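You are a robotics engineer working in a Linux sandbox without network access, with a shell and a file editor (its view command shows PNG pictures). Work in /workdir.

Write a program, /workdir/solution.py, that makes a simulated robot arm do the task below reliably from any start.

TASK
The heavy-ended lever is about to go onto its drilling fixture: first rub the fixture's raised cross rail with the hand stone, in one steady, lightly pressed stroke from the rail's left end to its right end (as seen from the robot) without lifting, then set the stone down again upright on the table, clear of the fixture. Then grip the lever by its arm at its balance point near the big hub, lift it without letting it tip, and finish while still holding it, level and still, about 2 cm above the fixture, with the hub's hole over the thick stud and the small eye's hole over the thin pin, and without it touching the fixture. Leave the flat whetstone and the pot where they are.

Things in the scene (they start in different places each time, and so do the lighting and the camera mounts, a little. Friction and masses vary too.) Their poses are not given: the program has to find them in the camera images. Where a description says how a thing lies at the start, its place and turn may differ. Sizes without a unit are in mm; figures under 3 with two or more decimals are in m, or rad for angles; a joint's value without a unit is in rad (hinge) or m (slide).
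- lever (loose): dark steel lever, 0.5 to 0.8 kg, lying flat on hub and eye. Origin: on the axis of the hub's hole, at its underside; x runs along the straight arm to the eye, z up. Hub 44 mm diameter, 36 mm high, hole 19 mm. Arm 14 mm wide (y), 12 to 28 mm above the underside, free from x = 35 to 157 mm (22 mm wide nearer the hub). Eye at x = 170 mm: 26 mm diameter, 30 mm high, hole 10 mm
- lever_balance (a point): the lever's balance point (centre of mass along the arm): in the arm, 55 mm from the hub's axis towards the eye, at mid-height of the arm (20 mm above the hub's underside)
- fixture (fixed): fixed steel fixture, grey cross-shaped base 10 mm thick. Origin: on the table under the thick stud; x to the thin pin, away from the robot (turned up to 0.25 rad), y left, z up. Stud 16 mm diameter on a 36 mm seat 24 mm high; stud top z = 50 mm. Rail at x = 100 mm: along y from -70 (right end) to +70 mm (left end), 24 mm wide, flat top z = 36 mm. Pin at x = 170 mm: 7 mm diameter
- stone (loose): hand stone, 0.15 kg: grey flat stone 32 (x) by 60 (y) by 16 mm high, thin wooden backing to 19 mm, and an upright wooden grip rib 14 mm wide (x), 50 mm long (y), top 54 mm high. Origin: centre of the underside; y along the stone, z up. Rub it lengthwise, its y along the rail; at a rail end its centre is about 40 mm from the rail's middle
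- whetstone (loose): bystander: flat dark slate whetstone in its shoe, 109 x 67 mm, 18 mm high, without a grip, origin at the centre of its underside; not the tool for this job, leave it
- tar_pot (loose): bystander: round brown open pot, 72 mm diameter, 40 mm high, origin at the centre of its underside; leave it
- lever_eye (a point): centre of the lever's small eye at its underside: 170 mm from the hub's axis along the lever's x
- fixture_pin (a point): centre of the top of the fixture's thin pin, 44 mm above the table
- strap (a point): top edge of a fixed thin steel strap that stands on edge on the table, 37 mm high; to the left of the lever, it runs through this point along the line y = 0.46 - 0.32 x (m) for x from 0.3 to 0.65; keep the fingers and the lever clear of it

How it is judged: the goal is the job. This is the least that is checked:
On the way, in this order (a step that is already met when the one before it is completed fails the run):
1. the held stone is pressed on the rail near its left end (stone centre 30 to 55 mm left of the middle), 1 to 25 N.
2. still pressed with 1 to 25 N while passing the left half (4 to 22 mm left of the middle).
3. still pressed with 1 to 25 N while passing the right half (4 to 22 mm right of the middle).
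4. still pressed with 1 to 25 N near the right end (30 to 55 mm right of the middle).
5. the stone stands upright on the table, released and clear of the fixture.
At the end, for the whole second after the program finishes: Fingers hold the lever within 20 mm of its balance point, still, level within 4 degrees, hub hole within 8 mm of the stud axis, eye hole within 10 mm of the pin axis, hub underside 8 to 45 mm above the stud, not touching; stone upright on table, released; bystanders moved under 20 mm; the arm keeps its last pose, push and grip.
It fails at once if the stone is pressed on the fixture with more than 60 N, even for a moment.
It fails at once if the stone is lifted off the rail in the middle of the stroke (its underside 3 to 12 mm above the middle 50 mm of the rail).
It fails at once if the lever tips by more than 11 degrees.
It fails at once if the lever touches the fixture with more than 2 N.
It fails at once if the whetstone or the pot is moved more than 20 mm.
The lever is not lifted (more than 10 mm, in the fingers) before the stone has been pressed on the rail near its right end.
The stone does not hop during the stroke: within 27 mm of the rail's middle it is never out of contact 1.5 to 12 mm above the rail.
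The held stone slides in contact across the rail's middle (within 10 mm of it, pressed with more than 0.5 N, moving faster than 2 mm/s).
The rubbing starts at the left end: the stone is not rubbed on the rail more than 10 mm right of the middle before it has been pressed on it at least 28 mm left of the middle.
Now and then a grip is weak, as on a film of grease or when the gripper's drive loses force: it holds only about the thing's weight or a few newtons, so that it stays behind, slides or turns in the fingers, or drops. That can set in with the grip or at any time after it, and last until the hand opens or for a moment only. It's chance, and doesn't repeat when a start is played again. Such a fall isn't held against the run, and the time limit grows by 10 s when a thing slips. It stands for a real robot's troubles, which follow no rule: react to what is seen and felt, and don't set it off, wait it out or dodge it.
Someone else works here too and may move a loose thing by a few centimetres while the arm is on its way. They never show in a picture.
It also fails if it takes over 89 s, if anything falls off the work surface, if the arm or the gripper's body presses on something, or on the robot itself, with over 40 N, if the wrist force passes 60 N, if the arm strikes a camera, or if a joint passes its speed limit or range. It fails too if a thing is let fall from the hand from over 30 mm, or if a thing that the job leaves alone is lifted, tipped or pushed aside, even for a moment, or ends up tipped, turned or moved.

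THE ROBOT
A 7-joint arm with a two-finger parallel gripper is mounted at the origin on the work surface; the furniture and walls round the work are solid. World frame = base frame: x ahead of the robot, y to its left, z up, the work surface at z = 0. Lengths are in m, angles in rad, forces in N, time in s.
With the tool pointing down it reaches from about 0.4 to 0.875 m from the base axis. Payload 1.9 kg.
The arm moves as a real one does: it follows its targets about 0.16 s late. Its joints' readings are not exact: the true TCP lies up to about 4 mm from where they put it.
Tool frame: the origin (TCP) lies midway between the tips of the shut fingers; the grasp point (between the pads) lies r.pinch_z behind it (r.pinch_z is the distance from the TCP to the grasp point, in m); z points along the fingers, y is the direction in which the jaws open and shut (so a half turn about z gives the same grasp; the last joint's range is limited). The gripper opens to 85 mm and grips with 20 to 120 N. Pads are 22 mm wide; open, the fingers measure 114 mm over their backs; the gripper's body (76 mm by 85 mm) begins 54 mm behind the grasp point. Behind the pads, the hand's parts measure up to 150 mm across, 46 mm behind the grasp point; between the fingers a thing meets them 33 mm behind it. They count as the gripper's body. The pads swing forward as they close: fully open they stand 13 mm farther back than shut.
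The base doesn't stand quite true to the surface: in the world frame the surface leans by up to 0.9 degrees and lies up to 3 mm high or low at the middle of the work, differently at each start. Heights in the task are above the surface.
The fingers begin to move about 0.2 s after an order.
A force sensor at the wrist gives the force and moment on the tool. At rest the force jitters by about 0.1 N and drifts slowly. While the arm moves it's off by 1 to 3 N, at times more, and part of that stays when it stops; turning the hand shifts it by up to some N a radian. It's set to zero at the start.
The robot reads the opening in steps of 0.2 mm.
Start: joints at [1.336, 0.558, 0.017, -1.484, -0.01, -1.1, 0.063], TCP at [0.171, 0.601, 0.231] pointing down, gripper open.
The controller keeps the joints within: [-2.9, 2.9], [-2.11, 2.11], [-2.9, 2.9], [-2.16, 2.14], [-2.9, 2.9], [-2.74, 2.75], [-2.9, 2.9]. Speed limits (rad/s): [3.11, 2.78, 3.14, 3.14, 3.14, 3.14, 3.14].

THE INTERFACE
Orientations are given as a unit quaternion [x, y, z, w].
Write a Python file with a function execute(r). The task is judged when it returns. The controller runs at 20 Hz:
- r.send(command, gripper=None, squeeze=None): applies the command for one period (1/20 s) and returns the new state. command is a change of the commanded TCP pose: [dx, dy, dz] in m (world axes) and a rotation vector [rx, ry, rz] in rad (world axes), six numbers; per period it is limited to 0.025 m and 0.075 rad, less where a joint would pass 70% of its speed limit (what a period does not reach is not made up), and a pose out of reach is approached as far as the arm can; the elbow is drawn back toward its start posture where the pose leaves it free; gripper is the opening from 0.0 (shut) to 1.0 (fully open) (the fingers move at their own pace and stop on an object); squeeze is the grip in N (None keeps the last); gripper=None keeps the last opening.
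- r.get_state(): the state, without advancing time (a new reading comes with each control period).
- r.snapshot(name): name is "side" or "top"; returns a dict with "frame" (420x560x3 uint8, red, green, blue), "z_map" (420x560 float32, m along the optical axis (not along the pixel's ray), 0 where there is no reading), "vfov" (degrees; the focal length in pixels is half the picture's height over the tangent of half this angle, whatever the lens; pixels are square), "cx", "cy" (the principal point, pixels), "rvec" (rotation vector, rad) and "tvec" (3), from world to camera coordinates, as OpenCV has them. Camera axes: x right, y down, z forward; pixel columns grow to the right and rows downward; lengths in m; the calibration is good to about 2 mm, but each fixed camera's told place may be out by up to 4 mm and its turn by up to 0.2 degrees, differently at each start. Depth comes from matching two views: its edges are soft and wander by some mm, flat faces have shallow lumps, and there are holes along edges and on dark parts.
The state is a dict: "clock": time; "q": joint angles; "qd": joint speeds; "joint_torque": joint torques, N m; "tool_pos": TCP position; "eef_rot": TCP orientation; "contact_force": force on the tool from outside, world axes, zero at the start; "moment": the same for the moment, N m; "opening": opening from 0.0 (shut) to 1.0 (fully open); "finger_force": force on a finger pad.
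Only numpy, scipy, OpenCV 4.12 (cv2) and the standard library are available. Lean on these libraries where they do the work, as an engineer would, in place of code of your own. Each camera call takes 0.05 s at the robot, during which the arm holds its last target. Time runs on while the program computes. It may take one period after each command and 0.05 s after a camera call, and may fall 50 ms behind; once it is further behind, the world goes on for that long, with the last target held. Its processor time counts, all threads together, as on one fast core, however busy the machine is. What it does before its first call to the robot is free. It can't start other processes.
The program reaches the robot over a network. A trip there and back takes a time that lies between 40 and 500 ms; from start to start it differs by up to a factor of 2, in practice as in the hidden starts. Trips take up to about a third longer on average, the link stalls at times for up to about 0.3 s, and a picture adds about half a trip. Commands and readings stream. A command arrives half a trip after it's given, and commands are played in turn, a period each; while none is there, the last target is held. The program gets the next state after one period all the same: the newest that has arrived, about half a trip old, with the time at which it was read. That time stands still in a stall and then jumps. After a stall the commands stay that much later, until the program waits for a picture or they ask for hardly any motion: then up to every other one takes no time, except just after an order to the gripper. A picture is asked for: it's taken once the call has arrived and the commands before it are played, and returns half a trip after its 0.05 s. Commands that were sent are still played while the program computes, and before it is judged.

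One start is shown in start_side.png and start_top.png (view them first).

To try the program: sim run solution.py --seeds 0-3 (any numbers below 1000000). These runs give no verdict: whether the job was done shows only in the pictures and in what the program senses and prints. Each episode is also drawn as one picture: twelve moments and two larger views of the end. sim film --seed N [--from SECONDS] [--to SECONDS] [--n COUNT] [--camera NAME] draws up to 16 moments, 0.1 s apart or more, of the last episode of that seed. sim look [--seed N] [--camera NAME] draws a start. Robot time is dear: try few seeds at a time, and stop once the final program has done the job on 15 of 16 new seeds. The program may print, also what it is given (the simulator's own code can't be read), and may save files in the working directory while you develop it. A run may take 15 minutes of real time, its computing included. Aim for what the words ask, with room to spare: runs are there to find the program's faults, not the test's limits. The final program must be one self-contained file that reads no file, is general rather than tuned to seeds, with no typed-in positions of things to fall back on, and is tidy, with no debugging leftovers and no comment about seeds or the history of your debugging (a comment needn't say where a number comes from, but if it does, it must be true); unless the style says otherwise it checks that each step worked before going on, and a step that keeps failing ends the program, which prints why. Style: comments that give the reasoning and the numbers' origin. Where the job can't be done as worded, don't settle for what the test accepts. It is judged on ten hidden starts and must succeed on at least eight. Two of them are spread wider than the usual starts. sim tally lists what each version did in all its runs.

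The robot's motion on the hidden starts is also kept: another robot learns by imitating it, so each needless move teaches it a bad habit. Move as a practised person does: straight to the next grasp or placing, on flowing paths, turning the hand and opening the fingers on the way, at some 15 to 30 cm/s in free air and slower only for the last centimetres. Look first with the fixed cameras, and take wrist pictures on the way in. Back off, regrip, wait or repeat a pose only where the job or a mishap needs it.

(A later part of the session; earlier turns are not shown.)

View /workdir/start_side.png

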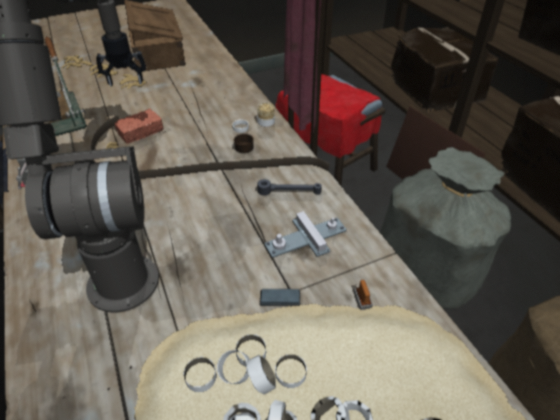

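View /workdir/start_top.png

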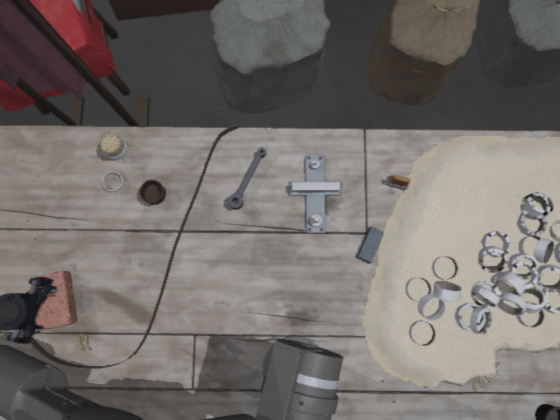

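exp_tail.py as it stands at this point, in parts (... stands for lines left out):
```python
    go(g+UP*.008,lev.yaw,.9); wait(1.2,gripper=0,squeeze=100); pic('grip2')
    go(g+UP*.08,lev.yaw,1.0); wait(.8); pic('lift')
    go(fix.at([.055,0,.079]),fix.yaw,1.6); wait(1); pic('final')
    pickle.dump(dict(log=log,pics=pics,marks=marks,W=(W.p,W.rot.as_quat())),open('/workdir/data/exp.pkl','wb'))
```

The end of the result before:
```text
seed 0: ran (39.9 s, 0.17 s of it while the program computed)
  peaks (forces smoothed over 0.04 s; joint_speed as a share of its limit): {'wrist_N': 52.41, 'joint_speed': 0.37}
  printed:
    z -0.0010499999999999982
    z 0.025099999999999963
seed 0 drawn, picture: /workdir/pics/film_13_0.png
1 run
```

View /workdir/pics/film_13_0.png

```bash
cd /workdir; cat > showlog.py <<'E'
import pickle,numpy as np,sys,cv2
from scipy.spatial.transform import Rotation as R
np.set_printoptions(linewidth=200,suppress=True)
d=pickle.load(open('data/exp.pkl','rb'))
print(d['marks'])
for i,(p,q,s) in enumerate(d['log']):
    if i>85 and (i%2==0 or 215<i<270):
        print(i,'%.2f'%s['clock'],'z %.1f'%(p[2]*1e3),'e',np.round((s['tool_pos']-p)*1e3,1),'F',np.round(s['contact_force'],1),'M',np.round(s['moment'],2),'o %.1f ff %.0f'%(s['opening']*85,s['finger_force']))
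ims=[]
for n,(sh,st) in d['pics'].items():
    ims.append(np.vstack([sh['side']['frame'][100:320,200:400,::-1],sh['top']['frame'][80:280,200:400,::-1]]))
    print(n,st['clock'],np.round(st['q'],2))
ims.append(ims[0]*0)
cv2.imwrite('v.png',cv2.resize(np.vstack([np.hstack(ims[:5]),np.hstack(ims[5:10])]),None,fx=2,fy=2,interpolation=cv2.INTER_CUBIC))
E
python3 showlog.py | sed 's/  */ /g'
```

View /workdir/v.png

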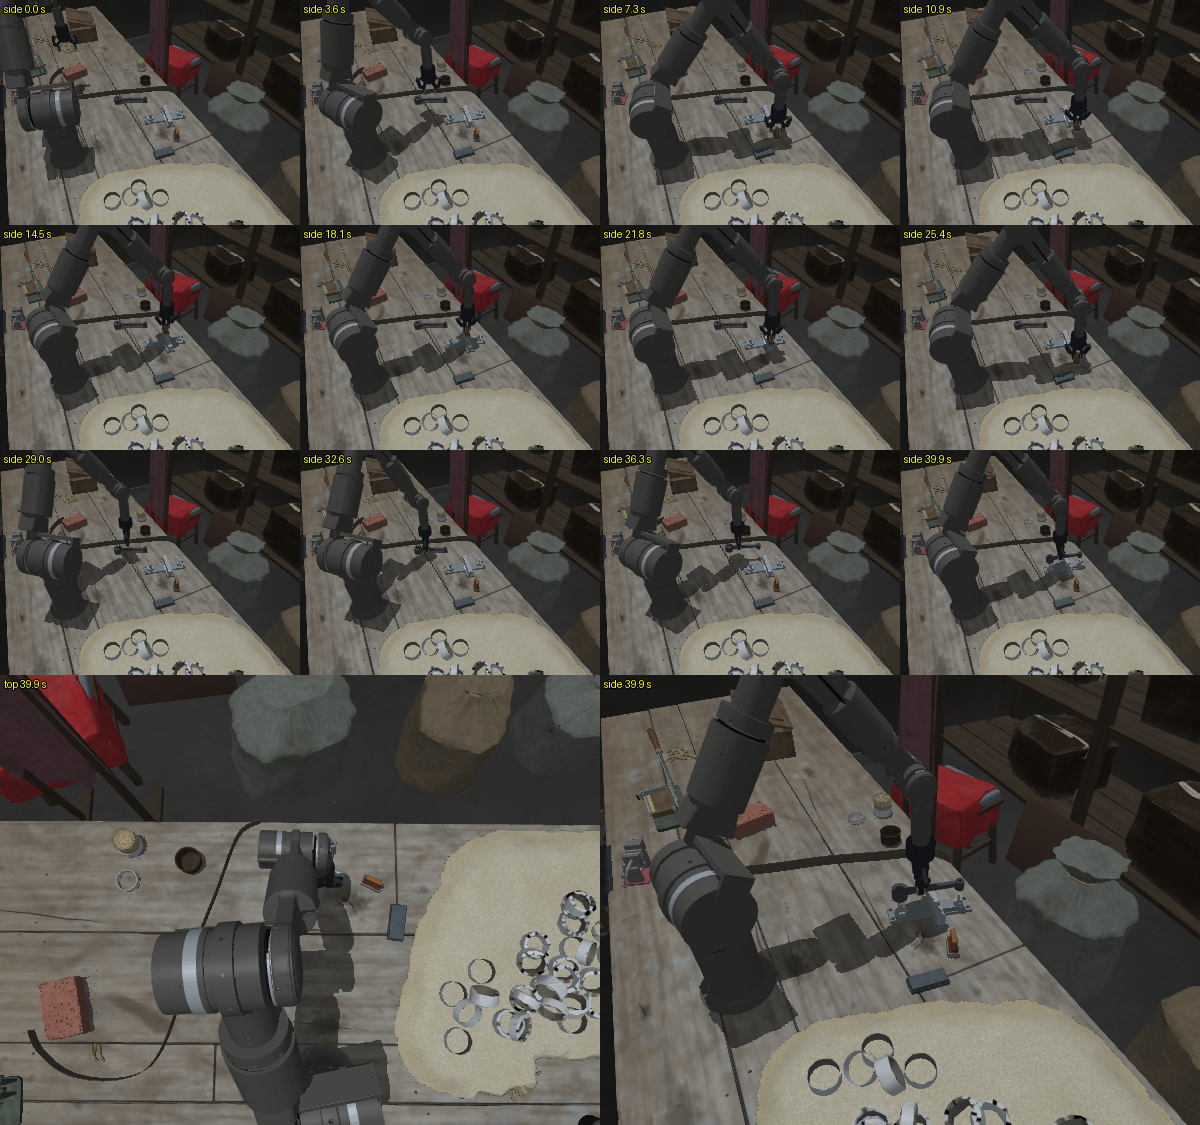

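```text
[0, 90, 102, 120, 144, 158, 170, 206, 216, 228, 275, 291, 341, 353, 363, 389, 405, 436, 452, 466, 516, 526, 544, 568, 588, 604, 636]
86 5.02 z 84.0 e [-11.5 20. 5.3] F [ 1.4 -0.6 -0.3] M [-0.01 -0.03 -0.01] o 46.7 ff 0
88 5.10 z 83.7 e [-8.6 15.4 4. ] F [ 0.2 -0.1 -0.7] M [-0.02 -0.04 0. ] o 46.7 ff 0
90 5.21 z 83.6 e [-4.8 8.9 2.6] F [ 1. -0.9 -0.2] M [-0.03 -0.03 0. ] o 46.7 ff 0
92 5.31 z 83.6 e [-2.3 4.5 1.7] F [ 1.5 -0.5 -0.7] M [-0.01 -0.06 -0.01] o 46.7 ff 0
94 5.41 z 83.6 e [-0.9 1.9 1.2] F [ 0.9 0.1 -0.3] M [-0.02 -0.04 -0. ] o 46.7 ff 0
96 5.51 z 83.6 e [-0.2 0.8 1.1] F [ 1. -0.4 -0. ] M [-0.02 -0.04 -0.01] o 46.7 ff 0
98 5.62 z 83.6 e [0.1 0.6 1. ] F [ 0.8 -0.1 0.1] M [-0.01 -0.03 -0. ] o 46.7 ff 0
100 5.70 z 83.6 e [0.2 0.6 0.9] F [ 0.9 -0.2 -0.1] M [-0.02 -0.04 0. ] o 46.7 ff 0
102 6.38 z 83.2 e [0.7 0.2 0.9] F [ 1.2 0. -0.3] M [-0.01 -0.04 -0.01] o 46.7 ff 0
104 6.50 z 79.8 e [0.7 0.2 4.3] F [ 1.1 0.1 -0.1] M [-0.01 -0.04 -0.01] o 46.7 ff 0
106 6.60 z 73.5 e [ 0.7 0.2 10.7] F [ 1.1 -0.1 -0.1] M [-0.02 -0.04 -0.01] o 46.7 ff 0
108 6.67 z 64.9 e [ 0.8 0.3 19.2] F [1. 0.1 0. ] M [-0. -0.03 -0.01] o 46.7 ff 0
110 6.79 z 55.1 e [ 3. -0.3 28.8] F [ 0.6 -0.3 0.1] M [-0.02 -0.02 -0. ] o 46.7 ff 0
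112 6.90 z 45.4 e [ 3.5 -0.6 34.2] F [ 0.7 -0.2 1.8] M [-0. -0.03 -0.01] o 46.7 ff 0
114 6.99 z 36.8 e [ 2.2 -0.5 34.7] F [ 1.1 -0.3 0.4] M [-0.02 -0.02 0. ] o 46.7 ff 0
116 7.11 z 30.5 e [ 0.9 -0.3 28.4] F [0.7 0.4 0.5] M [-0. -0.02 -0.01] o 46.7 ff 0
118 7.20 z 27.1 e [ 0.4 -0.2 22.3] F [ 0.8 0.2 -0. ] M [-0. -0.03 -0.01] o 46.7 ff 0
120 7.29 z 26.6 e [ 0. -0.2 14.5] F [ 0.5 -0.5 -0.4] M [-0.02 -0.03 -0.01] o 46.7 ff 0
122 7.40 z 26.6 e [-0.2 -0.1 7. ] F [ 1. -0.1 0.3] M [-0.02 -0.03 -0.01] o 46.7 ff 0
124 7.50 z 26.6 e [-0.2 0. 3. ] F [ 1.2 0. -0. ] M [-0.01 -0.04 -0. ] o 46.7 ff 0
126 7.59 z 26.6 e [-0.1 0.1 1.6] F [ 1.2 0.1 -0.1] M [-0.01 -0.04 -0.01] o 46.7 ff 0
128 7.71 z 26.6 e [0.2 0.2 1.3] F [ 1.3 0.2 -0.1] M [-0. -0.04 -0.01] o 37.2 ff 0
130 7.78 z 26.6 e [0.3 0.3 1.2] F [ 1.4 0.3 -0.3] M [-0. -0.05 -0.01] o 26.0 ff 0
132 7.90 z 26.6 e [0.5 0.4 1.2] F [ 0.8 2. 23.3] M [ 0.46 0.19 -0. ] o 12.9 ff 62
134 8.00 z 26.6 e [0.5 0.4 1.2] F [ 0.2 1.1 18.3] M [0.25 0.22 0. ] o 12.9 ff 61
136 8.11 z 26.6 e [0.5 0.5 1.2] F [-1.3 1.4 22.8] M [0.3 0.53 0.02] o 12.9 ff 62
138 8.19 z 26.6 e [0.5 0.5 1.2] F [-2.6 1.8 26.6] M [0.35 0.78 0.02] o 12.9 ff 62
140 8.28 z 26.6 e [0.6 0.5 1.2] F [-4.1 2. 30.3] M [0.41 1.04 0.1 ] o 12.9 ff 63
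142 8.40 z 26.6 e [0.6 0.4 1.2] F [-7.6 4.1 35.4] M [0.88 1.7 0.03] o 12.9 ff 64
144 9.07 z 27.4 e [0.8 0.3 0.4] F [-9. 5.5 44.9] M [1.14 1.98 0.02] o 12.9 ff 65
146 9.18 z 32.9 e [ 0.8 0.4 -5.1] F [-9.1 5.5 45. ] M [1.14 1.98 0.03] o 12.9 ff 65
148 9.26 z 42.8 e [ 0.8 0.5 -15. ] F [-9.1 5.5 44.9] M [1.16 1.97 0.02] o 12.9 ff 65
150 9.38 z 55.1 e [ 0.8 0.6 -27.3] F [-4.4 2.4 19.5] M [0.45 1.02 0.02] o 12.9 ff 62
152 9.45 z 67.5 e [ 0.9 1.1 -38.7] F [ 1.3 -0. -1.7] M [-0.03 -0.06 -0. ] o 12.9 ff 59
154 9.57 z 77.4 e [ -2.2 1.9 -39.9] F [ 1.2 -0.2 -2.2] M [-0.02 -0.01 -0. ] o 12.9 ff 59
156 9.68 z 82.9 e [ -3.8 2.5 -32.1] F [ 1.6 -0.5 -1.2] M [-0.02 -0.05 -0.01] o 12.9 ff 59
158 9.78 z 83.6 e [ -4.3 2.8 -21.4] F [ 0.7 0. -1.5] M [-0.02 -0. -0. ] o 12.9 ff 59
160 9.88 z 83.6 e [-1.3 2.3 -9.2] F [ 0.7 -0.6 -1. ] M [-0.03 -0.04 -0. ] o 12.9 ff 59
162 9.96 z 83.6 e [-0.4 1.5 -3.7] F [ 0.6 -0.4 -1.4] M [-0.03 -0.02 0. ] o 12.9 ff 59
164 10.07 z 83.6 e [-0.4 0. -0.2] F [ 0.9 0.2 -1.3] M [-0.02 -0.03 -0. ] o 12.9 ff 59
166 10.18 z 83.6 e [-0.6 -0.1 0.1] F [ 1.2 0.2 -1.4] M [-0.01 -0.03 -0.01] o 12.9 ff 59
168 10.27 z 83.6 e [-0.6 -0.3 0.2] F [ 1. 0.1 -1.6] M [-0.01 -0.04 -0.01] o 12.9 ff 59
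170 10.37 z 83.6 e [-0.6 -0.8 0.3] F [ 1. -0.1 -1.4] M [-0.01 -0.04 -0.01] o 12.9 ff 59
172 10.46 z 83.7 e [-1.2 -3.8 0.3] F [ 1.1 0.1 -1.4] M [-0.01 -0.03 -0.02] o 12.9 ff 59
174 10.57 z 83.7 e [-2.2 -9.8 0.7] F [ 1. -0.1 -1.3] M [-0.01 -0.04 -0. ] o 12.9 ff 59
176 10.67 z 83.7 e [ -3.7 -18.1 1.1] F [ 1.3 -0.5 -1.1] M [-0.04 -0.04 -0.01] o 12.9 ff 59
178 10.78 z 83.8 e [ -5.1 -26.9 1.3] F [ 0.4 -0.7 -1.1] M [-0.04 -0.01 -0.01] o 12.9 ff 59
180 10.88 z 83.8 e [ -6.4 -35.5 1.7] F [ 0.5 -0.7 -1.5] M [-0.03 -0.01 -0. ] o 12.9 ff 59
182 10.95 z 83.9 e [ -7.8 -45. 1.9] F [ 1.5 -1.2 -1.7] M [-0.07 -0.03 -0.01] o 12.9 ff 59
184 11.07 z 84.0 e [ -7.2 -47.2 2.1] F [ 0.6 -0.3 -2.4] M [-0.03 -0.02 0.01] o 12.9 ff 59
186 11.18 z 84.0 e [ -7.4 -50.8 2.3] F [-0.3 -0. -1.7] M [-0.04 -0.02 -0.01] o 12.9 ff 59
188 11.28 z 84.1 e [ -7.6 -53.3 2.3] F [ 0. -0.3 -1.1] M [-0.04 -0.02 -0. ] o 12.9 ff 59
190 11.38 z 84.2 e [ -8.5 -54.3 1.8] F [ 0.5 -0.8 -1.4] M [-0.01 -0.01 -0. ] o 12.9 ff 59
192 11.48 z 84.2 e [ -9.5 -52.3 1.4] F [ 0.4 -0.1 -2.4] M [-0.02 -0.01 -0. ] o 12.9 ff 59
194 11.58 z 84.3 e [-10.6 -50.2 1.1] F [-0. 0.3 -1.7] M [-0.01 -0.01 -0.01] o 12.9 ff 59
196 11.68 z 84.4 e [-12.2 -48. 1. ] F [-0.7 -0.8 -1.3] M [-0.03 0.07 0. ] o 12.9 ff 59
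198 11.78 z 84.4 e [-10.2 -41.7 1.9] F [ 0.6 -0.7 -1.1] M [ 0. -0.02 -0. ] o 12.9 ff 59
200 11.88 z 84.5 e [ -8. -36.5 1.8] F [-0.3 -0.5 -1.5] M [ 0.01 -0.02 -0. ] o 12.9 ff 59
202 11.97 z 84.5 e [ -6.5 -30. 1.1] F [ 0.1 -0. -2. ] M [0.01 0. 0. ] o 12.9 ff 59
204 12.07 z 84.5 e [ -4.4 -20.6 0.8] F [ 0.2 0.7 -1.6] M [0.02 0. 0. ] o 12.9 ff 59
206 12.18 z 84.2 e [ -2.4 -11.3 1.1] F [ 0. 0.4 -1.4] M [ 0.02 0. -0. ] o 12.9 ff 59
208 12.28 z 81.6 e [-1.1 -5.4 3.7] F [-0.7 1.2 -1.6] M [ 0.03 0.02 -0. ] o 12.9 ff 59
210 12.37 z 77.5 e [-0.4 -2. 7.9] F [-0.4 0.7 -1.4] M [0.03 0.02 0. ] o 12.9 ff 59
212 12.47 z 73.4 e [-0.1 -0.4 11.6] F [-0.4 0.4 -1.1] M [ 0. -0. -0.] o 12.9 ff 59
214 12.57 z 70.8 e [-0.7 -0.2 12.5] F [-0.1 0.7 -1.2] M [ 0. 0.01 -0.01] o 12.9 ff 59
216 12.66 z 70.5 e [ 0.1 0.1 10.3] F [-0.1 0. -1.1] M [-0. 0.01 -0. ] o 12.9 ff 59
217 12.72 z 70.5 e [1.1 0.2 7.8] F [-0.3 0.2 -1.2] M [ 0. 0. -0.] o 12.9 ff 59
218 12.78 z 70.5 e [1.7 0.4 6. ] F [-0.1 0.6 -1.8] M [ 0.01 -0. 0. ] o 12.9 ff 59
219 12.82 z 70.5 e [2.2 0.5 4.4] F [-0.1 0.2 -1.6] M [-0.01 -0.01 0. ] o 12.9 ff 59
220 12.88 z 70.5 e [2.5 0.6 3.3] F [-0.4 0.2 -1.4] M [-0. 0.02 0. ] o 12.9 ff 59
221 12.90 z 70.5 e [2.7 0.7 2.9] F [-0.4 0.1 -1.6] M [-0.01 0.02 0.01] o 12.9 ff 59
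222 12.97 z 70.5 e [3. 0.9 2.3] F [-0.1 -0.2 -1.3] M [-0.01 0.01 -0. ] o 12.9 ff 59
223 13.03 z 70.5 e [3.2 1. 2.3] F [-0.2 -0.3 -1.3] M [-0.01 0.02 -0. ] o 12.9 ff 59
224 13.07 z 70.5 e [3.3 1.1 2.2] F [ 0. 0.1 -1.3] M [-0.01 0.02 -0. ] o 12.9 ff 59
225 13.11 z 70.5 e [3.4 1.2 2.3] F [-0.1 0.2 -1.3] M [-0.01 0.01 -0. ] o 12.9 ff 59
226 13.17 z 70.5 e [2.8 1.2 2. ] F [-0.4 0.2 -1.1] M [-0.01 0.02 0. ] o 12.9 ff 59
227 13.23 z 70.5 e [1.8 1.2 1.5] F [-0.4 0.1 -1.6] M [-0. 0.03 0. ] o 12.9 ff 59
228 13.85 z 70.3 e [0.2 0.5 1.3] F [-0.3 0.1 -1.5] M [-0.01 0.01 -0. ] o 12.9 ff 59
229 13.91 z 70.2 e [0.2 0.5 1.5] F [-0.3 0.1 -1.4] M [-0.01 0.01 -0.01] o 12.9 ff 59
230 13.96 z 70.0 e [0.2 0.4 1.6] F [-0.6 0.1 -1.2] M [-0.01 0.02 -0. ] o 12.9 ff 59
231 14.01 z 69.9 e [0.2 0.4 1.8] F [-0.7 0.1 -1.4] M [-0.01 0.05 -0.01] o 12.9 ff 59
232 14.05 z 69.7 e [0.5 0.4 1.8] F [-0.3 0.4 -1.4] M [ 0.01 -0.01 -0. ] o 12.9 ff 59
233 14.08 z 69.6 e [0.4 0.4 1.8] F [-0.4 0.3 -1.2] M [-0.01 0.01 0. ] o 12.9 ff 59
234 14.15 z 69.4 e [0.3 0.3 1.7] F [-0.5 0.6 -1.5] M [-0.01 0.01 -0.01] o 12.9 ff 59
235 14.19 z 69.3 e [0.2 0.2 1.7] F [-0.4 0.1 -1.4] M [-0. 0.01 0. ] o 12.9 ff 59
236 14.24 z 69.1 e [0.2 0.2 1.7] F [-0.5 0.2 -1.4] M [-0. 0.01 0. ] o 12.9 ff 59
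237 14.29 z 69.0 e [0.1 0.1 1.7] F [-0.4 0.4 -1.4] M [-0. 0.02 -0.01] o 12.9 ff 59
238 14.35 z 68.8 e [0.1 0. 1.8] F [-0.7 0.2 -1.4] M [-0. 0.04 0. ] o 12.9 ff 59
239 14.40 z 68.7 e [0.4 0. 1.8] F [-0.1 -0. -1.4] M [-0. 0.01 -0. ] o 12.9 ff 59
240 14.46 z 68.5 e [ 0.3 -0. 1.9] F [-0.4 -0.3 -1.4] M [-0.04 0.02 0. ] o 12.9 ff 59
241 14.50 z 68.4 e [0.3 0.2 1.9] F [-0.3 0.2 -1.2] M [-0.01 0.01 -0.01] o 12.9 ff 59
242 14.55 z 68.2 e [0.3 0.4 1.9] F [-0.5 0.1 -1.4] M [-0. 0.02 0. ] o 12.9 ff 59
243 14.61 z 68.1 e [0.3 0.6 1.9] F [-0.4 -0.1 -1.3] M [-0.01 0.01 0.01] o 12.9 ff 59
244 14.65 z 67.9 e [0.3 0.6 2. ] F [-0.5 -0. -1.5] M [ 0. 0.02 -0. ] o 12.9 ff 59
245 14.71 z 67.8 e [0.3 0.6 2. ] F [-0.4 0.1 -1.5] M [-0.01 0.01 0. ] o 12.9 ff 59
246 14.75 z 67.6 e [0.3 0.5 2. ] F [-0.5 0. -1.5] M [-0.02 0.01 0. ] o 12.9 ff 59
247 14.79 z 67.5 e [0.4 0.5 2. ] F [-0.4 0.1 -1.4] M [-0.01 0.02 0.01] o 12.9 ff 59
248 14.85 z 67.3 e [0.4 0.5 2. ] F [-0.4 0. -1.5] M [-0.01 0.01 -0. ] o 12.9 ff 59
249 14.88 z 67.2 e [0.4 0.4 2.1] F [-0.4 -0.1 -1.6] M [-0.02 0.01 0.01] o 12.9 ff 59
250 14.93 z 67.0 e [0.4 0.4 2.1] F [-0.3 0. -1.5] M [-0.01 0.01 0. ] o 12.9 ff 59
251 14.99 z 66.9 e [0.4 0.4 2.1] F [-0.3 0.1 -1.5] M [-0.01 0.02 -0. ] o 12.9 ff 59
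252 15.06 z 66.7 e [0.4 0.4 2. ] F [-0.4 0.2 -1.4] M [-0.01 0.01 -0. ] o 12.9 ff 59
253 15.10 z 66.6 e [0.5 0.4 2. ] F [-0.4 0.3 -1.3] M [-0.01 0.01 0. ] o 12.9 ff 59
254 15.14 z 66.4 e [0.5 0.4 2.1] F [-0.7 0.2 -1.4] M [-0.01 0.02 0. ] o 12.9 ff 59
255 15.21 z 66.3 e [-0.1 0.3 1.8] F [-0.7 -0.1 -1.2] M [-0.01 0.03 0. ] o 12.9 ff 59
256 15.24 z 66.1 e [-0.4 0.2 1.7] F [-0.3 0.3 -1.4] M [-0. 0.03 -0. ] o 12.9 ff 59
257 15.28 z 66.0 e [-0.6 0.2 1.7] F [-0.3 0.1 -1.3] M [-0.01 0.02 0. ] o 12.9 ff 59
258 15.32 z 65.8 e [-0.5 0.2 1.8] F [-0.4 0.1 -1.4] M [-0.01 0.01 0. ] o 12.9 ff 59
259 15.40 z 65.7 e [-0.5 0.2 1.7] F [-0.4 0. -1.3] M [-0.01 0.02 0. ] o 12.9 ff 59
260 15.46 z 65.5 e [-0.5 0.2 1.7] F [-0.3 0.2 -1.3] M [-0.01 0.02 0.01] o 12.9 ff 59
261 15.50 z 65.4 e [-0.5 0.2 1.7] F [-0.4 -0.1 -1.3] M [-0.01 0.01 0.01] o 12.9 ff 59
262 15.54 z 65.2 e [-0.4 0.2 1.8] F [-0.5 -0.1 -1.4] M [-0.01 0.01 0.01] o 12.9 ff 59
263 15.61 z 65.1 e [-0.4 0.2 1.7] F [-0.3 -0.1 -1.4] M [-0.01 0.01 0. ] o 12.9 ff 59
264 15.64 z 64.9 e [-0.4 0.3 1.8] F [-0. -0.1 -1.5] M [-0. -0. -0.] o 12.9 ff 59
265 15.69 z 64.8 e [-0.3 0.2 1.8] F [-0.1 0. -1.6] M [-0.01 -0. -0.01] o 12.9 ff 59
266 15.75 z 64.6 e [-0.4 0.2 1.8] F [ 0.1 0. -1.5] M [-0.01 0. -0.01] o 12.9 ff 59
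267 15.78 z 64.5 e [-0.3 0.3 1.8] F [ 0. 0.3 -1.5] M [-0. 0.01 -0. ] o 12.9 ff 59
268 15.85 z 64.3 e [-0.3 0.2 1.8] F [-0.3 0.2 -1.4] M [-0.01 0.02 0. ] o 12.9 ff 59
269 15.91 z 64.2 e [-0.3 0.2 1.8] F [-0.3 0.5 -1.6] M [-0. 0.02 -0. ] o 12.9 ff 59
270 15.93 z 64.0 e [-0.3 0.3 1.9] F [-0.2 0.4 -1.7] M [-0. 0.01 -0. ] o 12.9 ff 59
272 16.03 z 63.7 e [-0.2 0.2 1.9] F [-0.2 0.3 -1.4] M [ 0. 0.01 -0. ] o 12.9 ff 59
274 16.14 z 63.4 e [-0.2 0.2 2. ] F [-1.1 1.3 5.8] M [ 0.26 0.17 -0. ] o 12.9 ff 59
276 16.25 z 63.4 e [-0.2 0.2 2. ] F [-2.5 1.2 10.4] M [ 0.3 0.46 -0. ] o 12.9 ff 60
278 16.35 z 63.4 e [-0.2 0.2 2. ] F [-2.6 1.8 13.9] M [ 0.39 0.47 -0.02] o 12.9 ff 61
280 16.40 z 63.4 e [-0.2 0.2 2. ] F [-2.8 1.9 15.8] M [ 0.45 0.46 -0.02] o 12.9 ff 61
282 16.55 z 63.4 e [-0.2 0.2 2. ] F [-3.7 2.4 17.7] M [ 0.5 0.65 -0.02] o 12.9 ff 61
284 16.65 z 63.4 e [-0.2 0.2 2. ] F [-3.3 2.4 17.9] M [ 0.53 0.6 -0.04] o 12.9 ff 61
286 16.73 z 63.4 e [-0.2 0.2 2. ] F [-2.9 2.6 17.9] M [ 0.56 0.54 -0.04] o 12.9 ff 61
288 16.85 z 63.4 e [-0.2 0.2 2. ] F [-3.1 0.2 18.5] M [0.12 0.55 0.03] o 12.9 ff 62
290 16.93 z 63.4 e [-0.1 0.2 2. ] F [-3.3 1.7 18.6] M [0.4 0.65 0.05] o 12.9 ff 62
292 17.05 z 63.4 e [-0.1 0.5 2. ] F [-3.2 1.4 18.6] M [0.36 0.61 0.06] o 12.9 ff 62
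294 17.14 z 63.4 e [0.2 1.5 2. ] F [-3.1 1.3 18.7] M [0.31 0.6 0.07] o 12.9 ff 62
296 17.25 z 63.4 e [0.6 3.1 2. ] F [-3.2 0.8 18.7] M [0.22 0.58 0. ] o 12.9 ff 62
298 17.34 z 63.4 e [1.1 5.4 2. ] F [-2.8 0.4 18.7] M [ 0.17 0.55 -0.03] o 12.9 ff 62
300 17.45 z 63.4 e [1.9 8.2 2.1] F [-4.1 -0.4 19.9] M [ 0.06 0.79 -0.02] o 12.9 ff 62
302 17.56 z 63.3 e [ 2.9 11.5 2.1] F [-4.6 2.2 18.4] M [ 0.51 0.88 -0.01] o 12.9 ff 62
304 17.66 z 63.3 e [ 4.1 15.2 2.1] F [-4.6 2.6 18.2] M [ 0.52 0.93 -0.01] o 12.9 ff 61
306 17.74 z 63.3 e [ 5.5 18.5 2.1] F [-3.1 7.9 35. ] M [1.5 0.68 0. ] o 12.9 ff 64
308 17.85 z 63.2 e [ 7.2 20.7 2.1] F [-1.3 11.6 50.7] M [ 2.12 0.59 -0. ] o 12.9 ff 66
310 17.95 z 63.2 e [ 8.5 22.4 2.1] F [ 0.9 10.8 48.9] M [ 1.92 0.2 -0. ] o 12.9 ff 66
312 18.05 z 63.1 e [ 9.1 23.4 2.1] F [ 1.8 9.9 47.8] M [ 1.88 0.04 -0.01] o 12.9 ff 66
314 18.15 z 63.1 e [ 9.5 24.3 2.2] F [ 2. 9.9 48.4] M [ 1.87 -0.05 -0.01] o 12.9 ff 66
316 18.24 z 63.0 e [ 9.8 25.5 2.2] F [ 1.3 9.3 47.9] M [ 1.83 -0.01 -0. ] o 12.9 ff 66
318 18.34 z 63.0 e [ 9.9 25.8 2.2] F [ 2. 9.6 49.1] M [ 1.85 -0.01 -0.01] o 12.9 ff 66
320 18.38 z 62.9 e [10.8 29.2 2.2] F [ 2.4 10.3 49.8] M [ 1.86 -0.01 -0.01] o 12.9 ff 66
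322 18.54 z 62.9 e [10. 25.6 2.2] F [ 1.9 10.3 50.4] M [ 1.89 -0.01 0. ] o 12.9 ff 66
324 18.65 z 62.8 e [ 9.9 25. 2.2] F [ 1.8 10.5 49.6] M [ 1.89 -0.02 -0.01] o 12.9 ff 66
326 18.75 z 62.8 e [10. 24.7 2.2] F [ 2.1 10.4 50.8] M [ 1.93 -0.01 -0.01] o 12.9 ff 66
328 18.86 z 62.7 e [ 9.5 22.7 2.2] F [ 2.3 10.6 49.9] M [ 1.91 -0.02 -0.01] o 12.9 ff 66
330 18.94 z 62.7 e [ 9.4 22. 2.2] F [ 2.5 10.3 50.2] M [ 1.94 -0.02 -0.01] o 12.9 ff 66
332 19.06 z 62.7 e [ 8.9 19.6 2.2] F [ 2.3 9.9 50.5] M [ 1.94 -0.03 -0. ] o 12.9 ff 66
334 19.12 z 62.7 e [ 8.7 19.1 2.2] F [ 1.8 10. 50.9] M [ 1.96 -0.02 -0.01] o 12.9 ff 66
336 19.26 z 62.7 e [ 8. 15.7 2.2] F [ 1.7 10.4 50.7] M [ 1.97 -0.03 -0.01] o 12.9 ff 66
338 19.33 z 62.6 e [ 7.6 14.2 2.2] F [ 1.6 10. 50.5] M [ 1.97 -0.01 -0.01] o 12.9 ff 66
340 19.46 z 62.6 e [ 6.9 11.2 2.2] F [ 2.1 10.5 51.2] M [ 1.98 -0.03 -0.01] o 12.9 ff 66
342 19.55 z 62.6 e [6.5 9.4 2.2] F [ 2.5 10.6 51.2] M [ 2. -0.03 -0.01] o 12.9 ff 66
344 19.65 z 62.6 e [6.1 7.9 2.1] F [ 2.4 10.9 51.8] M [ 2. -0.03 -0.01] o 12.9 ff 66
346 19.75 z 62.6 e [5.9 7.1 2.1] F [ 2.2 10.6 51.7] M [ 2. -0.04 -0. ] o 12.9 ff 66
348 19.83 z 62.6 e [5.9 6.9 2.1] F [ 2.3 10.5 50.7] M [ 1.97 -0.06 -0.01] o 12.9 ff 66
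350 19.96 z 62.6 e [5.8 6.6 2.1] F [ 2.6 9.9 48.8] M [ 1.87 -0.1 -0.01] o 12.9 ff 66
352 20.05 z 62.6 e [5.7 6.5 2.1] F [ 2.6 9.6 47.2] M [ 1.8 -0.14 -0. ] o 12.9 ff 66
354 20.73 z 64.7 e [5.5 5.9 0.1] F [ 3.1 8.7 42.9] M [ 1.63 -0.25 -0.01] o 12.9 ff 65
356 20.82 z 69.9 e [ 5.5 6. -5.2] F [ 3.2 8.7 42.9] M [ 1.62 -0.24 -0.01] o 12.9 ff 65
358 20.92 z 76.4 e [ 5.5 6.1 -11.6] F [ 3. 8.8 42.9] M [ 1.62 -0.25 -0.01] o 12.9 ff 65
360 21.03 z 81.7 e [ 5.3 6. -16.7] F [2.2 1.9 7. ] M [ 0.23 -0.3 -0.01] o 12.9 ff 60
362 21.12 z 83.7 e [ 1.7 5.1 -17.6] F [-0.5 0.5 -2. ] M [-0.02 0.05 0.01] o 12.9 ff 59
364 21.22 z 83.7 e [ -0.1 5.8 -12.8] F [ 0.5 -0. -1. ] M [ 0.01 0.01 -0. ] o 12.9 ff 59
366 21.32 z 83.7 e [-0.6 9. -6.2] F [-0.9 0.9 -1.4] M [ 0.01 0.03 -0.01] o 12.9 ff 59
368 21.40 z 83.7 e [ 0.1 15.4 -2.3] F [-0.1 0.8 -1.1] M [ 0. 0. -0.] o 12.9 ff 59
370 21.52 z 83.7 e [ 0.9 23. -0.6] F [-0.7 1.1 -1.6] M [ 0.03 0. -0.01] o 12.9 ff 59
372 21.62 z 83.7 e [ 2.1 30.7 -0.5] F [-0.3 0.9 -1.6] M [ 0.03 0. -0. ] o 12.9 ff 59
374 21.73 z 83.7 e [ 3.4 36.5 -0.3] F [-0.7 0.7 -1.3] M [ 0.03 0.06 -0.01] o 12.9 ff 59
376 21.82 z 83.7 e [ 5.7 41.3 0.4] F [ 1. 0.9 -1.3] M [ 0.02 -0.02 -0.01] o 12.9 ff 59
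378 21.93 z 83.7 e [ 6.4 42.1 0.8] F [ 0.5 1.2 -0.1] M [ 0.03 -0.01 -0.01] o 12.9 ff 59
380 22.02 z 83.6 e [ 6.7 41.4 1.2] F [-0.2 0.6 -1.2] M [ 0.01 -0.01 -0. ] o 12.9 ff 59
382 22.12 z 83.6 e [ 6.6 38.3 1.9] F [ 0.5 -0.4 -1.2] M [-0. -0.02 -0.01] o 12.9 ff 59
384 22.15 z 83.6 e [ 7.3 42.6 2. ] F [ 0.5 0.4 -1.9] M [ 0. -0.01 -0. ] o 12.9 ff 59
386 22.15 z 83.6 e [ 8. 47.2 2. ] F [ 0.5 0.4 -1.9] M [ 0. -0.01 -0. ] o 12.9 ff 59
388 22.43 z 83.6 e [ 3.8 18.1 3. ] F [ 0.9 -0.3 -1.3] M [-0.07 -0.02 -0.01] o 12.9 ff 59
390 22.52 z 81.6 e [ 2.8 14.5 4. ] F [ 0.8 0.8 -1.3] M [ 0.01 -0.02 -0.01] o 12.9 ff 59
392 22.63 z 75.9 e [1.9 9.8 9.1] F [ 0.4 -0.3 -1.4] M [ 0. -0.04 -0.01] o 12.9 ff 59
394 22.73 z 67.3 e [ 1. 4.6 17.5] F [ 0.7 -0.2 -0.9] M [-0.04 -0.03 -0. ] o 12.9 ff 59
396 22.82 z 57.1 e [ 0.4 1.4 27.5] F [ 1.2 0.6 -1.4] M [-0.01 -0.03 -0.01] o 12.9 ff 59
398 22.93 z 47.0 e [-0.3 -0. 36.8] F [ 0.9 0.2 -0.8] M [-0.01 -0.03 -0.01] o 12.9 ff 59
400 23.01 z 38.4 e [-0. -1. 43.] F [ 0.1 0.3 -0.8] M [-0.01 0. 0. ] o 12.9 ff 59
402 23.12 z 32.7 e [ 2.7 -2.9 42.7] F [ 0.6 0.4 -1. ] M [-0.01 -0.02 -0.01] o 12.9 ff 59
404 23.23 z 30.6 e [ 3.9 -4. 35.2] F [ 0.6 -0. -0.8] M [-0.03 -0.04 -0. ] o 12.9 ff 59
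406 23.33 z 30.6 e [ 1.9 -2. 23. ] F [ 1. 0.2 -1.3] M [-0. -0.02 -0.01] o 12.9 ff 59
408 23.41 z 30.6 e [ 1.1 -0.8 15.4] F [ 1.1 0. -1.5] M [-0. -0.03 -0.01] o 12.9 ff 59
410 23.51 z 30.6 e [ 0.4 -0.3 7.5] F [ 0.8 0.7 -1.8] M [-0.02 -0.02 0. ] o 12.9 ff 59
412 23.61 z 30.6 e [ 0. -0.1 2.9] F [ 1.2 -0.4 -2.2] M [-0.03 -0.03 -0.01] o 12.9 ff 59
414 23.73 z 30.0 e [0.2 0.2 2.1] F [ 0.7 -0.4 -1.2] M [-0.02 -0.03 -0. ] o 12.9 ff 59
416 23.81 z 29.4 e [0.4 0.3 2.5] F [ 1. -0.2 -1.3] M [-0.02 -0.02 0. ] o 12.9 ff 59
418 23.91 z 28.8 e [0.4 0.6 2.9] F [ 1. -0.3 -1.4] M [-0.02 -0.02 -0.01] o 12.9 ff 59
420 24.02 z 28.2 e [0.5 0.7 3.3] F [ 0.9 -0. -1.7] M [-0.01 -0.03 -0. ] o 12.9 ff 59
422 24.06 z 27.6 e [0.6 0.8 3.8] F [ 1. -0.2 -1.7] M [-0.02 -0.04 -0. ] o 12.9 ff 59
424 24.06 z 27.0 e [0.6 0.8 4.4] F [ 1. -0.2 -1.7] M [-0.02 -0.04 -0. ] o 12.9 ff 59
426 24.32 z 26.4 e [0.2 1. 2.9] F [ 1.1 -0.3 -1.3] M [-0.03 -0.03 -0. ] o 12.9 ff 59
428 24.42 z 25.8 e [0.1 1.1 3.2] F [ 1.2 -0.4 -1.1] M [-0.02 -0.04 -0.02] o 12.9 ff 59
430 24.52 z 25.2 e [0.2 0.6 3.8] F [ 1. -0.3 -1. ] M [-0.02 -0.03 -0.01] o 12.9 ff 59
432 24.62 z 24.6 e [0.2 0.5 4. ] F [ 1.2 0.3 -1.1] M [-0.01 -0.03 -0.01] o 12.9 ff 59
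434 24.73 z 24.0 e [0.2 0.4 3.9] F [ 0.4 0. -1.1] M [-0. -0.01 -0.01] o 12.9 ff 59
436 24.82 z 23.7 e [0.2 0.4 4.1] F [-1.5 2.7 15.8] M [ 0.52 0.41 -0.03] o 12.9 ff 61
438 24.91 z 23.7 e [0.2 0.4 4.1] F [-2.6 2.8 17.8] M [ 0.55 0.61 -0.02] o 12.9 ff 61
440 25.02 z 23.7 e [0.2 0.4 4.1] F [-4.7 5. 34.2] M [ 1.03 1.04 -0.02] o 12.9 ff 64
442 25.12 z 23.7 e [0.2 0.4 4.1] F [-6.1 5.8 41.4] M [ 1.21 1.27 -0.02] o 12.9 ff 65
444 25.23 z 23.7 e [0.2 0.4 4. ] F [-7.5 6.9 50.1] M [ 1.45 1.57 -0.02] o 12.9 ff 66
446 25.30 z 23.7 e [0.3 0.4 4. ] F [-8.2 7.2 51.3] M [ 1.5 1.7 -0.03] o 12.9 ff 66
448 25.43 z 23.7 e [1. 0.3 1.9] F [0.8 0.1 0.2] M [-0.01 -0.02 -0.01] o 27.4 ff 0
450 25.52 z 23.7 e [0.3 0.5 0.8] F [ 0.9 -0.2 0.1] M [-0.01 -0.02 -0. ] o 40.9 ff 0
452 25.62 z 24.6 e [ 0.2 0.5 -0.2] F [ 0.9 -0.3 0.4] M [-0.01 -0.03 -0. ] o 46.7 ff 0
454 25.73 z 30.8 e [ 0.2 0.2 -6.4] F [ 0.9 -0.2 0.6] M [-0.02 -0.03 -0.01] o 46.7 ff 0
456 25.82 z 42.1 e [ 0.3 0.5 -17.7] F [ 0.8 -0.2 0.5] M [-0. -0.03 -0. ] o 46.7 ff 0
458 25.93 z 56.2 e [ 0.3 0.6 -31.8] F [ 1. -0.3 0.5] M [-0. -0.03 -0. ] o 46.7 ff 0
460 26.02 z 70.3 e [ 0.2 0.8 -45.8] F [ 1.4 0. -0. ] M [ 0.01 -0.07 -0.01] o 46.7 ff 0
462 26.10 z 81.6 e [ -1.6 1.1 -54.7] F [ 1.1 -0.4 0. ] M [-0.02 -0.04 -0.01] o 46.7 ff 0
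464 26.23 z 87.8 e [ -3.9 2.1 -48.4] F [ 0.5 -0.3 -0.2] M [-0.01 -0.03 -0.01] o 46.7 ff 0
466 26.32 z 88.6 e [ -4.9 2.3 -35.1] F [ 0.1 -0.2 -0.3] M [-0.01 0.03 0. ] o 46.7 ff 0
468 26.42 z 88.5 e [ -1.1 -1. -21. ] F [ 1.7 -0.6 0.4] M [ 0. -0.04 -0. ] o 46.7 ff 0
470 26.52 z 88.2 e [ 2.5 -9. -8.5] F [1.1 0.5 0.4] M [-0.02 -0.05 -0.01] o 46.7 ff 0
472 26.62 z 87.9 e [ 5.8 -19.2 -0.8] F [ 0.6 -0.2 0.3] M [-0.02 -0.03 -0.01] o 46.7 ff 0
474 26.72 z 87.4 e [ 9.4 -29.9 1.2] F [ 0.8 -0.3 -0. ] M [-0.03 -0.03 -0. ] o 46.7 ff 0
476 26.82 z 86.8 e [ 14.7 -41.5 2.6] F [ 0.3 -0.8 -0.2] M [-0.04 -0.03 -0. ] o 46.7 ff 0
478 26.92 z 86.1 e [ 20.7 -53.9 4.7] F [ 1.5 -0.4 -0.1] M [-0.06 -0.07 0. ] o 46.7 ff 0
480 26.92 z 85.3 e [ 26.9 -72.6 5.5] F [ 1.5 -0.4 -0.1] M [-0.06 -0.07 0. ] o 46.7 ff 0
482 27.12 z 84.4 e [ 27.3 -71.9 5.8] F [ 2.2 -0.5 -0.3] M [-0.05 -0.07 -0.01] o 46.7 ff 0
484 27.23 z 83.5 e [ 30.4 -80.8 6.3] F [ 1.8 -0.1 -0. ] M [ 0.02 -0.06 -0.02] o 46.7 ff 0
486 27.32 z 82.5 e [ 35.4 -94.5 7. ] F [ 3. -0.4 -0.3] M [-0.06 -0.09 -0. ] o 46.7 ff 0
488 27.41 z 81.5 e [ 39.8 -108.1 7.4] F [ 2.5 -1.7 -0. ] M [-0.07 -0.09 -0.01] o 46.7 ff 0
490 27.52 z 80.5 e [ 41.2 -112.2 7.5] F [ 3.9 -1.1 0.3] M [-0.06 -0.11 -0.01] o 46.7 ff 0
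492 27.62 z 79.4 e [ 42.8 -115.9 7.7] F [ 3.1 -1.9 0.9] M [-0.08 -0.12 -0.02] o 46.7 ff 0
494 27.72 z 78.4 e [ 44.2 -119.4 7.9] F [ 3.5 -1.5 -0.4] M [-0.09 -0.13 -0.03] o 46.7 ff 0
496 27.82 z 77.4 e [ 44.4 -119.2 8. ] F [ 4.8 -1.9 0.1] M [-0.1 -0.15 -0.03] o 46.7 ff 0
498 27.93 z 76.5 e [ 43.6 -115. 8.8] F [ 4.9 -4.3 -0.6] M [-0.13 -0.14 -0.04] o 46.7 ff 0
500 28.02 z 75.7 e [ 43.7 -112.9 10.2] F [ 6.1 -3.6 0.4] M [-0.13 -0.17 -0.06] o 46.7 ff 0
502 28.12 z 74.9 e [ 41.6 -104.9 10.7] F [ 5.4 -3.4 0.8] M [-0.15 -0.17 -0.05] o 46.7 ff 0
504 28.22 z 74.2 e [ 39.8 -99.5 10.4] F [ 4.4 -4. 0. ] M [-0.18 -0.17 -0.06] o 46.7 ff 0
506 28.32 z 73.6 e [ 35.7 -89.1 9.5] F [ 5.3 -4.7 0.7] M [-0.18 -0.19 -0.07] o 46.7 ff 0
508 28.42 z 73.1 e [ 31.6 -81.5 8.3] F [ 4.1 -6.4 1.1] M [-0.2 -0.18 -0.07] o 46.7 ff 0
510 28.42 z 72.7 e [ 34.6 -90.5 8.6] F [ 4.1 -6.4 1.1] M [-0.2 -0.18 -0.07] o 46.7 ff 0
512 28.42 z 72.4 e [ 36.6 -96.5 8.9] F [ 4.1 -6.4 1.1] M [-0.2 -0.18 -0.07] o 46.7 ff 0
514 28.72 z 72.3 e [ 15.1 -45.8 5.3] F [ 6. -6.8 -0.3] M [-0.25 -0.19 -0.09] o 46.7 ff 0
516 28.82 z 72.3 e [ 10.4 -31.9 4.6] F [ 4.9 -9. -0.5] M [-0.26 -0.17 -0.09] o 46.7 ff 0
518 28.91 z 72.3 e [ 7.6 -23.8 4.3] F [ 5.3 -8.4 0. ] M [-0.28 -0.17 -0.1 ] o 46.7 ff 0
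520 29.02 z 72.3 e [ 4.5 -14.3 4. ] F [ 5.8 -8. 0.5] M [-0.28 -0.17 -0.09] o 46.7 ff 0
522 29.12 z 72.3 e [ 2.2 -7.4 3.7] F [ 5.7 -8.3 0.3] M [-0.28 -0.15 -0.09] o 46.7 ff 0
524 29.23 z 72.3 e [ 1.2 -3.7 3.8] F [ 4.9 -9.2 -0.2] M [-0.29 -0.16 -0.1 ] o 46.7 ff 0
526 30.08 z 71.8 e [0.9 0.8 1.6] F [ 5.4 -9.1 0. ] M [-0.32 -0.18 -0.1 ] o 46.7 ff 0
528 30.15 z 68.1 e [0.7 0.7 5.2] F [ 5.2 -9. 0.3] M [-0.31 -0.19 -0.1 ] o 46.7 ff 0
530 30.15 z 61.2 e [ 0.7 0.6 12.1] F [ 5.2 -9. 0.3] M [-0.31 -0.19 -0.1 ] o 46.7 ff 0
532 30.39 z 51.9 e [ 0.2 0.3 21. ] F [ 5.5 -8.8 -0.2] M [-0.3 -0.18 -0.09] o 46.7 ff 0
534 30.49 z 41.3 e [ 0.3 0.1 31.5] F [ 5.6 -8.7 0.3] M [-0.31 -0.19 -0.1 ] o 46.7 ff 0
536 30.59 z 30.7 e [ 0.7 0.2 41. ] F [ 5.6 -9. 0.2] M [-0.31 -0.18 -0.09] o 46.7 ff 0
538 30.68 z 21.4 e [ 1.2 1. 48. ] F [ 4.9 -8.9 1. ] M [-0.3 -0.19 -0.1 ] o 46.7 ff 0
540 30.80 z 14.4 e [ 1.5 1. 46.7] F [ 5. -8.7 0.6] M [-0.31 -0.18 -0.1 ] o 46.7 ff 0
542 30.89 z 10.8 e [ 1.3 -0.1 40.4] F [ 4.7 -8.9 0.4] M [-0.3 -0.17 -0.1 ] o 46.7 ff 0
544 30.99 z 10.3 e [ 1. -1. 29.4] F [ 5.2 -8.8 0.7] M [-0.33 -0.19 -0.1 ] o 46.7 ff 0
546 31.09 z 10.3 e [ 0.4 -0.7 18.8] F [ 5.1 -9.1 0.3] M [-0.29 -0.17 -0.08] o 46.7 ff 0
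548 31.19 z 10.3 e [ 0.1 -0.5 10.3] F [ 5.1 -8.8 -0.1] M [-0.3 -0.18 -0.1 ] o 46.7 ff 0
550 31.29 z 10.3 e [-0. -0.4 4.5] F [ 5.1 -8.4 -0.8] M [-0.31 -0.17 -0.09] o 46.7 ff 0
552 31.39 z 10.3 e [-0.1 -0.1 1.9] F [ 5. -8.9 -0. ] M [-0.31 -0.19 -0.09] o 46.7 ff 0
554 31.50 z 10.3 e [-0.1 0.5 1.1] F [ 5. -8.8 0.1] M [-0.32 -0.18 -0.1 ] o 42.1 ff 0
556 31.59 z 10.3 e [-0.4 0.9 0.6] F [ 5. -9. 0.1] M [-0.32 -0.18 -0.09] o 28.5 ff 0
558 31.69 z 10.3 e [-0.6 1.1 0.2] F [ 6.2 -9.7 5.6] M [-1.52 0.23 -0.06] o 13.8 ff 7
560 31.77 z 10.3 e [-0.3 1. 0.3] F [-1.1 -4.9 43. ] M [ 0.53 0.98 -0.07] o 11.7 ff 102
562 31.82 z 10.3 e [-0.3 1. 0.3] F [-1.6 -6.2 40.2] M [ 0.29 1.09 -0.09] o 11.7 ff 102
564 31.82 z 10.3 e [-0.3 1. 0.3] F [-1.6 -6.2 40.2] M [ 0.29 1.09 -0.09] o 11.7 ff 102
566 32.08 z 10.3 e [-0.2 1. 0.3] F [ 0.7 -6.4 38. ] M [ 0.24 0.68 -0.1 ] o 11.7 ff 102
568 32.92 z 10.7 e [-0.3 1. -0.1] F [ 0.6 -6.5 38.3] M [ 0.25 0.68 -0.11] o 11.7 ff 102
570 33.02 z 14.2 e [-0.3 1. -3.6] F [ 0.6 -6.4 38.3] M [ 0.24 0.68 -0.12] o 11.7 ff 102
572 33.12 z 20.8 e [ -0.2 1.1 -10.2] F [ 1.1 -6.2 35.2] M [ 0.28 0.57 -0.1 ] o 11.7 ff 102
574 33.23 z 29.9 e [ -0.2 1.2 -19.2] F [ 6.5 -6.3 8.9] M [ 0.19 -0.34 -0.1 ] o 11.7 ff 98
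576 33.32 z 40.7 e [ -0.4 0.5 -29.2] F [ 5.2 -9.2 -5.5] M [-0.35 -0.13 -0.1 ] o 11.7 ff 98
578 33.43 z 51.9 e [ -1.5 0.6 -35.1] F [ 4.9 -9. -5.3] M [-0.3 -0.17 -0.09] o 11.7 ff 98
580 33.52 z 62.6 e [ -2.2 0.3 -38.6] F [ 4.6 -8.6 -5.5] M [-0.28 -0.18 -0.09] o 11.7 ff 98
582 33.63 z 71.7 e [ -2.9 -2. -35. ] F [ 6.1 -8.9 -5.4] M [-0.33 -0.21 -0.1 ] o 11.7 ff 98
584 33.73 z 78.4 e [ -3.6 -2.5 -30.3] F [ 4.5 -9. -5.5] M [-0.34 -0.13 -0.09] o 11.7 ff 98
586 33.83 z 81.8 e [ -2. -0.9 -23.3] F [ 6.5 -9.2 -4.2] M [-0.3 -0.21 -0.1 ] o 11.7 ff 98
588 33.92 z 82.3 e [ -0.9 0. -13.7] F [ 5.7 -9.1 -4.6] M [-0.32 -0.19 -0.1 ] o 11.7 ff 98
590 34.02 z 82.3 e [-0.4 0.3 -6.2] F [ 4.9 -9.3 -4. ] M [-0.31 -0.17 -0.09] o 11.7 ff 98
592 34.12 z 82.3 e [-0.1 0.4 -1.8] F [ 5.3 -8.9 -4.5] M [-0.31 -0.19 -0.09] o 11.7 ff 98
594 34.22 z 82.3 e [0.1 0.1 0.3] F [ 4.9 -9. -5.3] M [-0.33 -0.18 -0.1 ] o 11.7 ff 98
596 34.33 z 82.3 e [ 0.5 -0.6 1.1] F [ 5.4 -8.9 -5.5] M [-0.32 -0.19 -0.1 ] o 11.7 ff 98
598 34.43 z 82.3 e [ 0.8 -0.5 1.5] F [ 5.3 -9.4 -5.1] M [-0.36 -0.2 -0.1 ] o 11.7 ff 98
600 34.51 z 82.3 e [0.4 0.8 1.5] F [ 5.2 -8.7 -4.7] M [-0.29 -0.17 -0.1 ] o 11.7 ff 98
602 34.62 z 82.3 e [0.5 1.7 1.6] F [ 5.1 -8.7 -4.9] M [-0.3 -0.18 -0.1 ] o 11.7 ff 98
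604 35.32 z 82.3 e [0.2 1.1 1.2] F [ 5.1 -8.9 -5.3] M [-0.32 -0.18 -0.1 ] o 11.7 ff 98
606 35.42 z 82.2 e [-2.1 5.3 1.1] F [ 5.1 -9.1 -5.3] M [-0.33 -0.18 -0.1 ] o 11.7 ff 98
608 35.52 z 82.1 e [-6.4 13.6 1.2] F [ 5.1 -9. -5.1] M [-0.3 -0.16 -0.1 ] o 11.7 ff 98
610 35.62 z 81.9 e [-12.2 24.9 1.1] F [ 4.9 -8.6 -5.2] M [-0.28 -0.16 -0.09] o 11.7 ff 98
612 35.72 z 81.7 e [-18.2 36.8 1.3] F [ 4.5 -7.8 -5.1] M [-0.24 -0.13 -0.1 ] o 11.7 ff 98
614 35.81 z 81.5 e [-23.9 48.3 1.6] F [ 5.5 -7.2 -5.5] M [-0.25 -0.13 -0.09] o 11.7 ff 98
616 35.92 z 81.2 e [-27.9 56.4 1.8] F [ 4.9 -8.4 -4.7] M [-0.26 -0.16 -0.1 ] o 11.7 ff 98
618 36.02 z 80.9 e [-31.8 64.4 2. ] F [ 5.1 -8.8 -4.7] M [-0.26 -0.15 -0.1 ] o 11.7 ff 98
620 36.11 z 80.6 e [-35.6 72. 2.1] F [ 4.6 -8.3 -5.1] M [-0.25 -0.16 -0.09] o 11.7 ff 98
622 36.22 z 80.3 e [-36.8 73. 1.9] F [ 4.6 -9. -5.5] M [-0.24 -0.21 -0.09] o 11.7 ff 98
624 36.30 z 80.0 e [-39.9 75.3 1.4] F [ 5.7 -8.8 -5.4] M [-0.27 -0.2 -0.09] o 11.7 ff 98
626 36.42 z 79.7 e [-39.4 67.2 0.6] F [ 3.8 -7.7 -6. ] M [-0.31 -0.13 -0.09] o 11.7 ff 98
628 36.52 z 79.5 e [-35.8 61.6 1.9] F [ 7. -8.7 -5.7] M [-0.29 -0.19 -0.09] o 11.7 ff 98
630 36.62 z 79.4 e [-30.2 51.8 3. ] F [ 5.2 -8.1 -5.6] M [-0.31 -0.2 -0.09] o 11.7 ff 98
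632 36.71 z 79.2 e [-26.6 44.5 2.9] F [ 5.4 -8.6 -5.6] M [-0.32 -0.2 -0.09] o 11.7 ff 98
634 36.82 z 79.2 e [-19.9 30.6 2.5] F [ 6. -8.8 -5.1] M [-0.32 -0.23 -0.1 ] o 11.7 ff 98
636 36.91 z 79.2 e [-14. 18.6 2.3] F [ 6.4 -8.4 -5.9] M [-0.33 -0.22 -0.09] o 11.7 ff 98
638 37.01 z 79.2 e [-8.6 8.5 2.2] F [ 6.2 -8.4 -5.1] M [-0.35 -0.17 -0.09] o 11.7 ff 98
640 37.11 z 79.2 e [-3.7 2.8 1.8] F [ 5.9 -8.8 -4.6] M [-0.33 -0.25 -0.09] o 11.7 ff 98
642 37.19 z 79.2 e [-1.9 1. 1.3] F [ 6. -8.4 -5. ] M [-0.31 -0.22 -0.09] o 11.7 ff 98
644 37.32 z 79.2 e [-0.9 0.7 1. ] F [ 5.4 -8.1 -5. ] M [-0.29 -0.19 -0.08] o 11.7 ff 98
646 37.41 z 79.2 e [-0.5 0.8 0.8] F [ 5.8 -7.8 -4.9] M [-0.27 -0.21 -0.09] o 11.7 ff 98
648 37.51 z 79.2 e [-0.3 0.8 0.6] F [ 5.7 -8. -5.1] M [-0.28 -0.19 -0.09] o 11.7 ff 98
650 37.62 z 79.2 e [-0. 0.7 0.4] F [ 5.5 -8.1 -5.2] M [-0.29 -0.21 -0.08] o 11.7 ff 98
652 37.69 z 79.2 e [0.1 0.6 0.3] F [ 5.4 -8. -5. ] M [-0.29 -0.2 -0.08] o 11.7 ff 98
654 37.79 z 79.2 e [0.3 0.5 0.1] F [ 5.4 -8. -4.8] M [-0.28 -0.19 -0.09] o 11.7 ff 98
first 0.55 [ 1.34 0.56 0.02 -1.48 -0.01 -1.1 0.06]
hover 6.3417 [-0.14 0.66 -0.09 -1.79 0.1 -0.7 -1.41]
grip 9.025 [-0.16 0.74 -0.06 -1.82 0.09 -0.59 -1.41]
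rail 13.8083 [ 0.16 0.69 -0.02 -1.75 0.04 -0.7 -1.21]
end 20.6083 [ 0.03 0.68 -0.03 -1.81 0.05 -0.65 -1.37]
hover2 30.0333 [ 0.89 0.68 -0.42 -1.91 0.46 -0.63 0.62]
grip2 32.8833 [ 0.8 0.76 -0.28 -1.96 0.44 -0.48 0.64]
lift 35.2583 [ 0.82 0.62 -0.3 -1.94 0.32 -0.62 0.74]
final 38.475 [ 0.2 0.63 -0.14 -1.87 0.15 -0.65 0.21]
```

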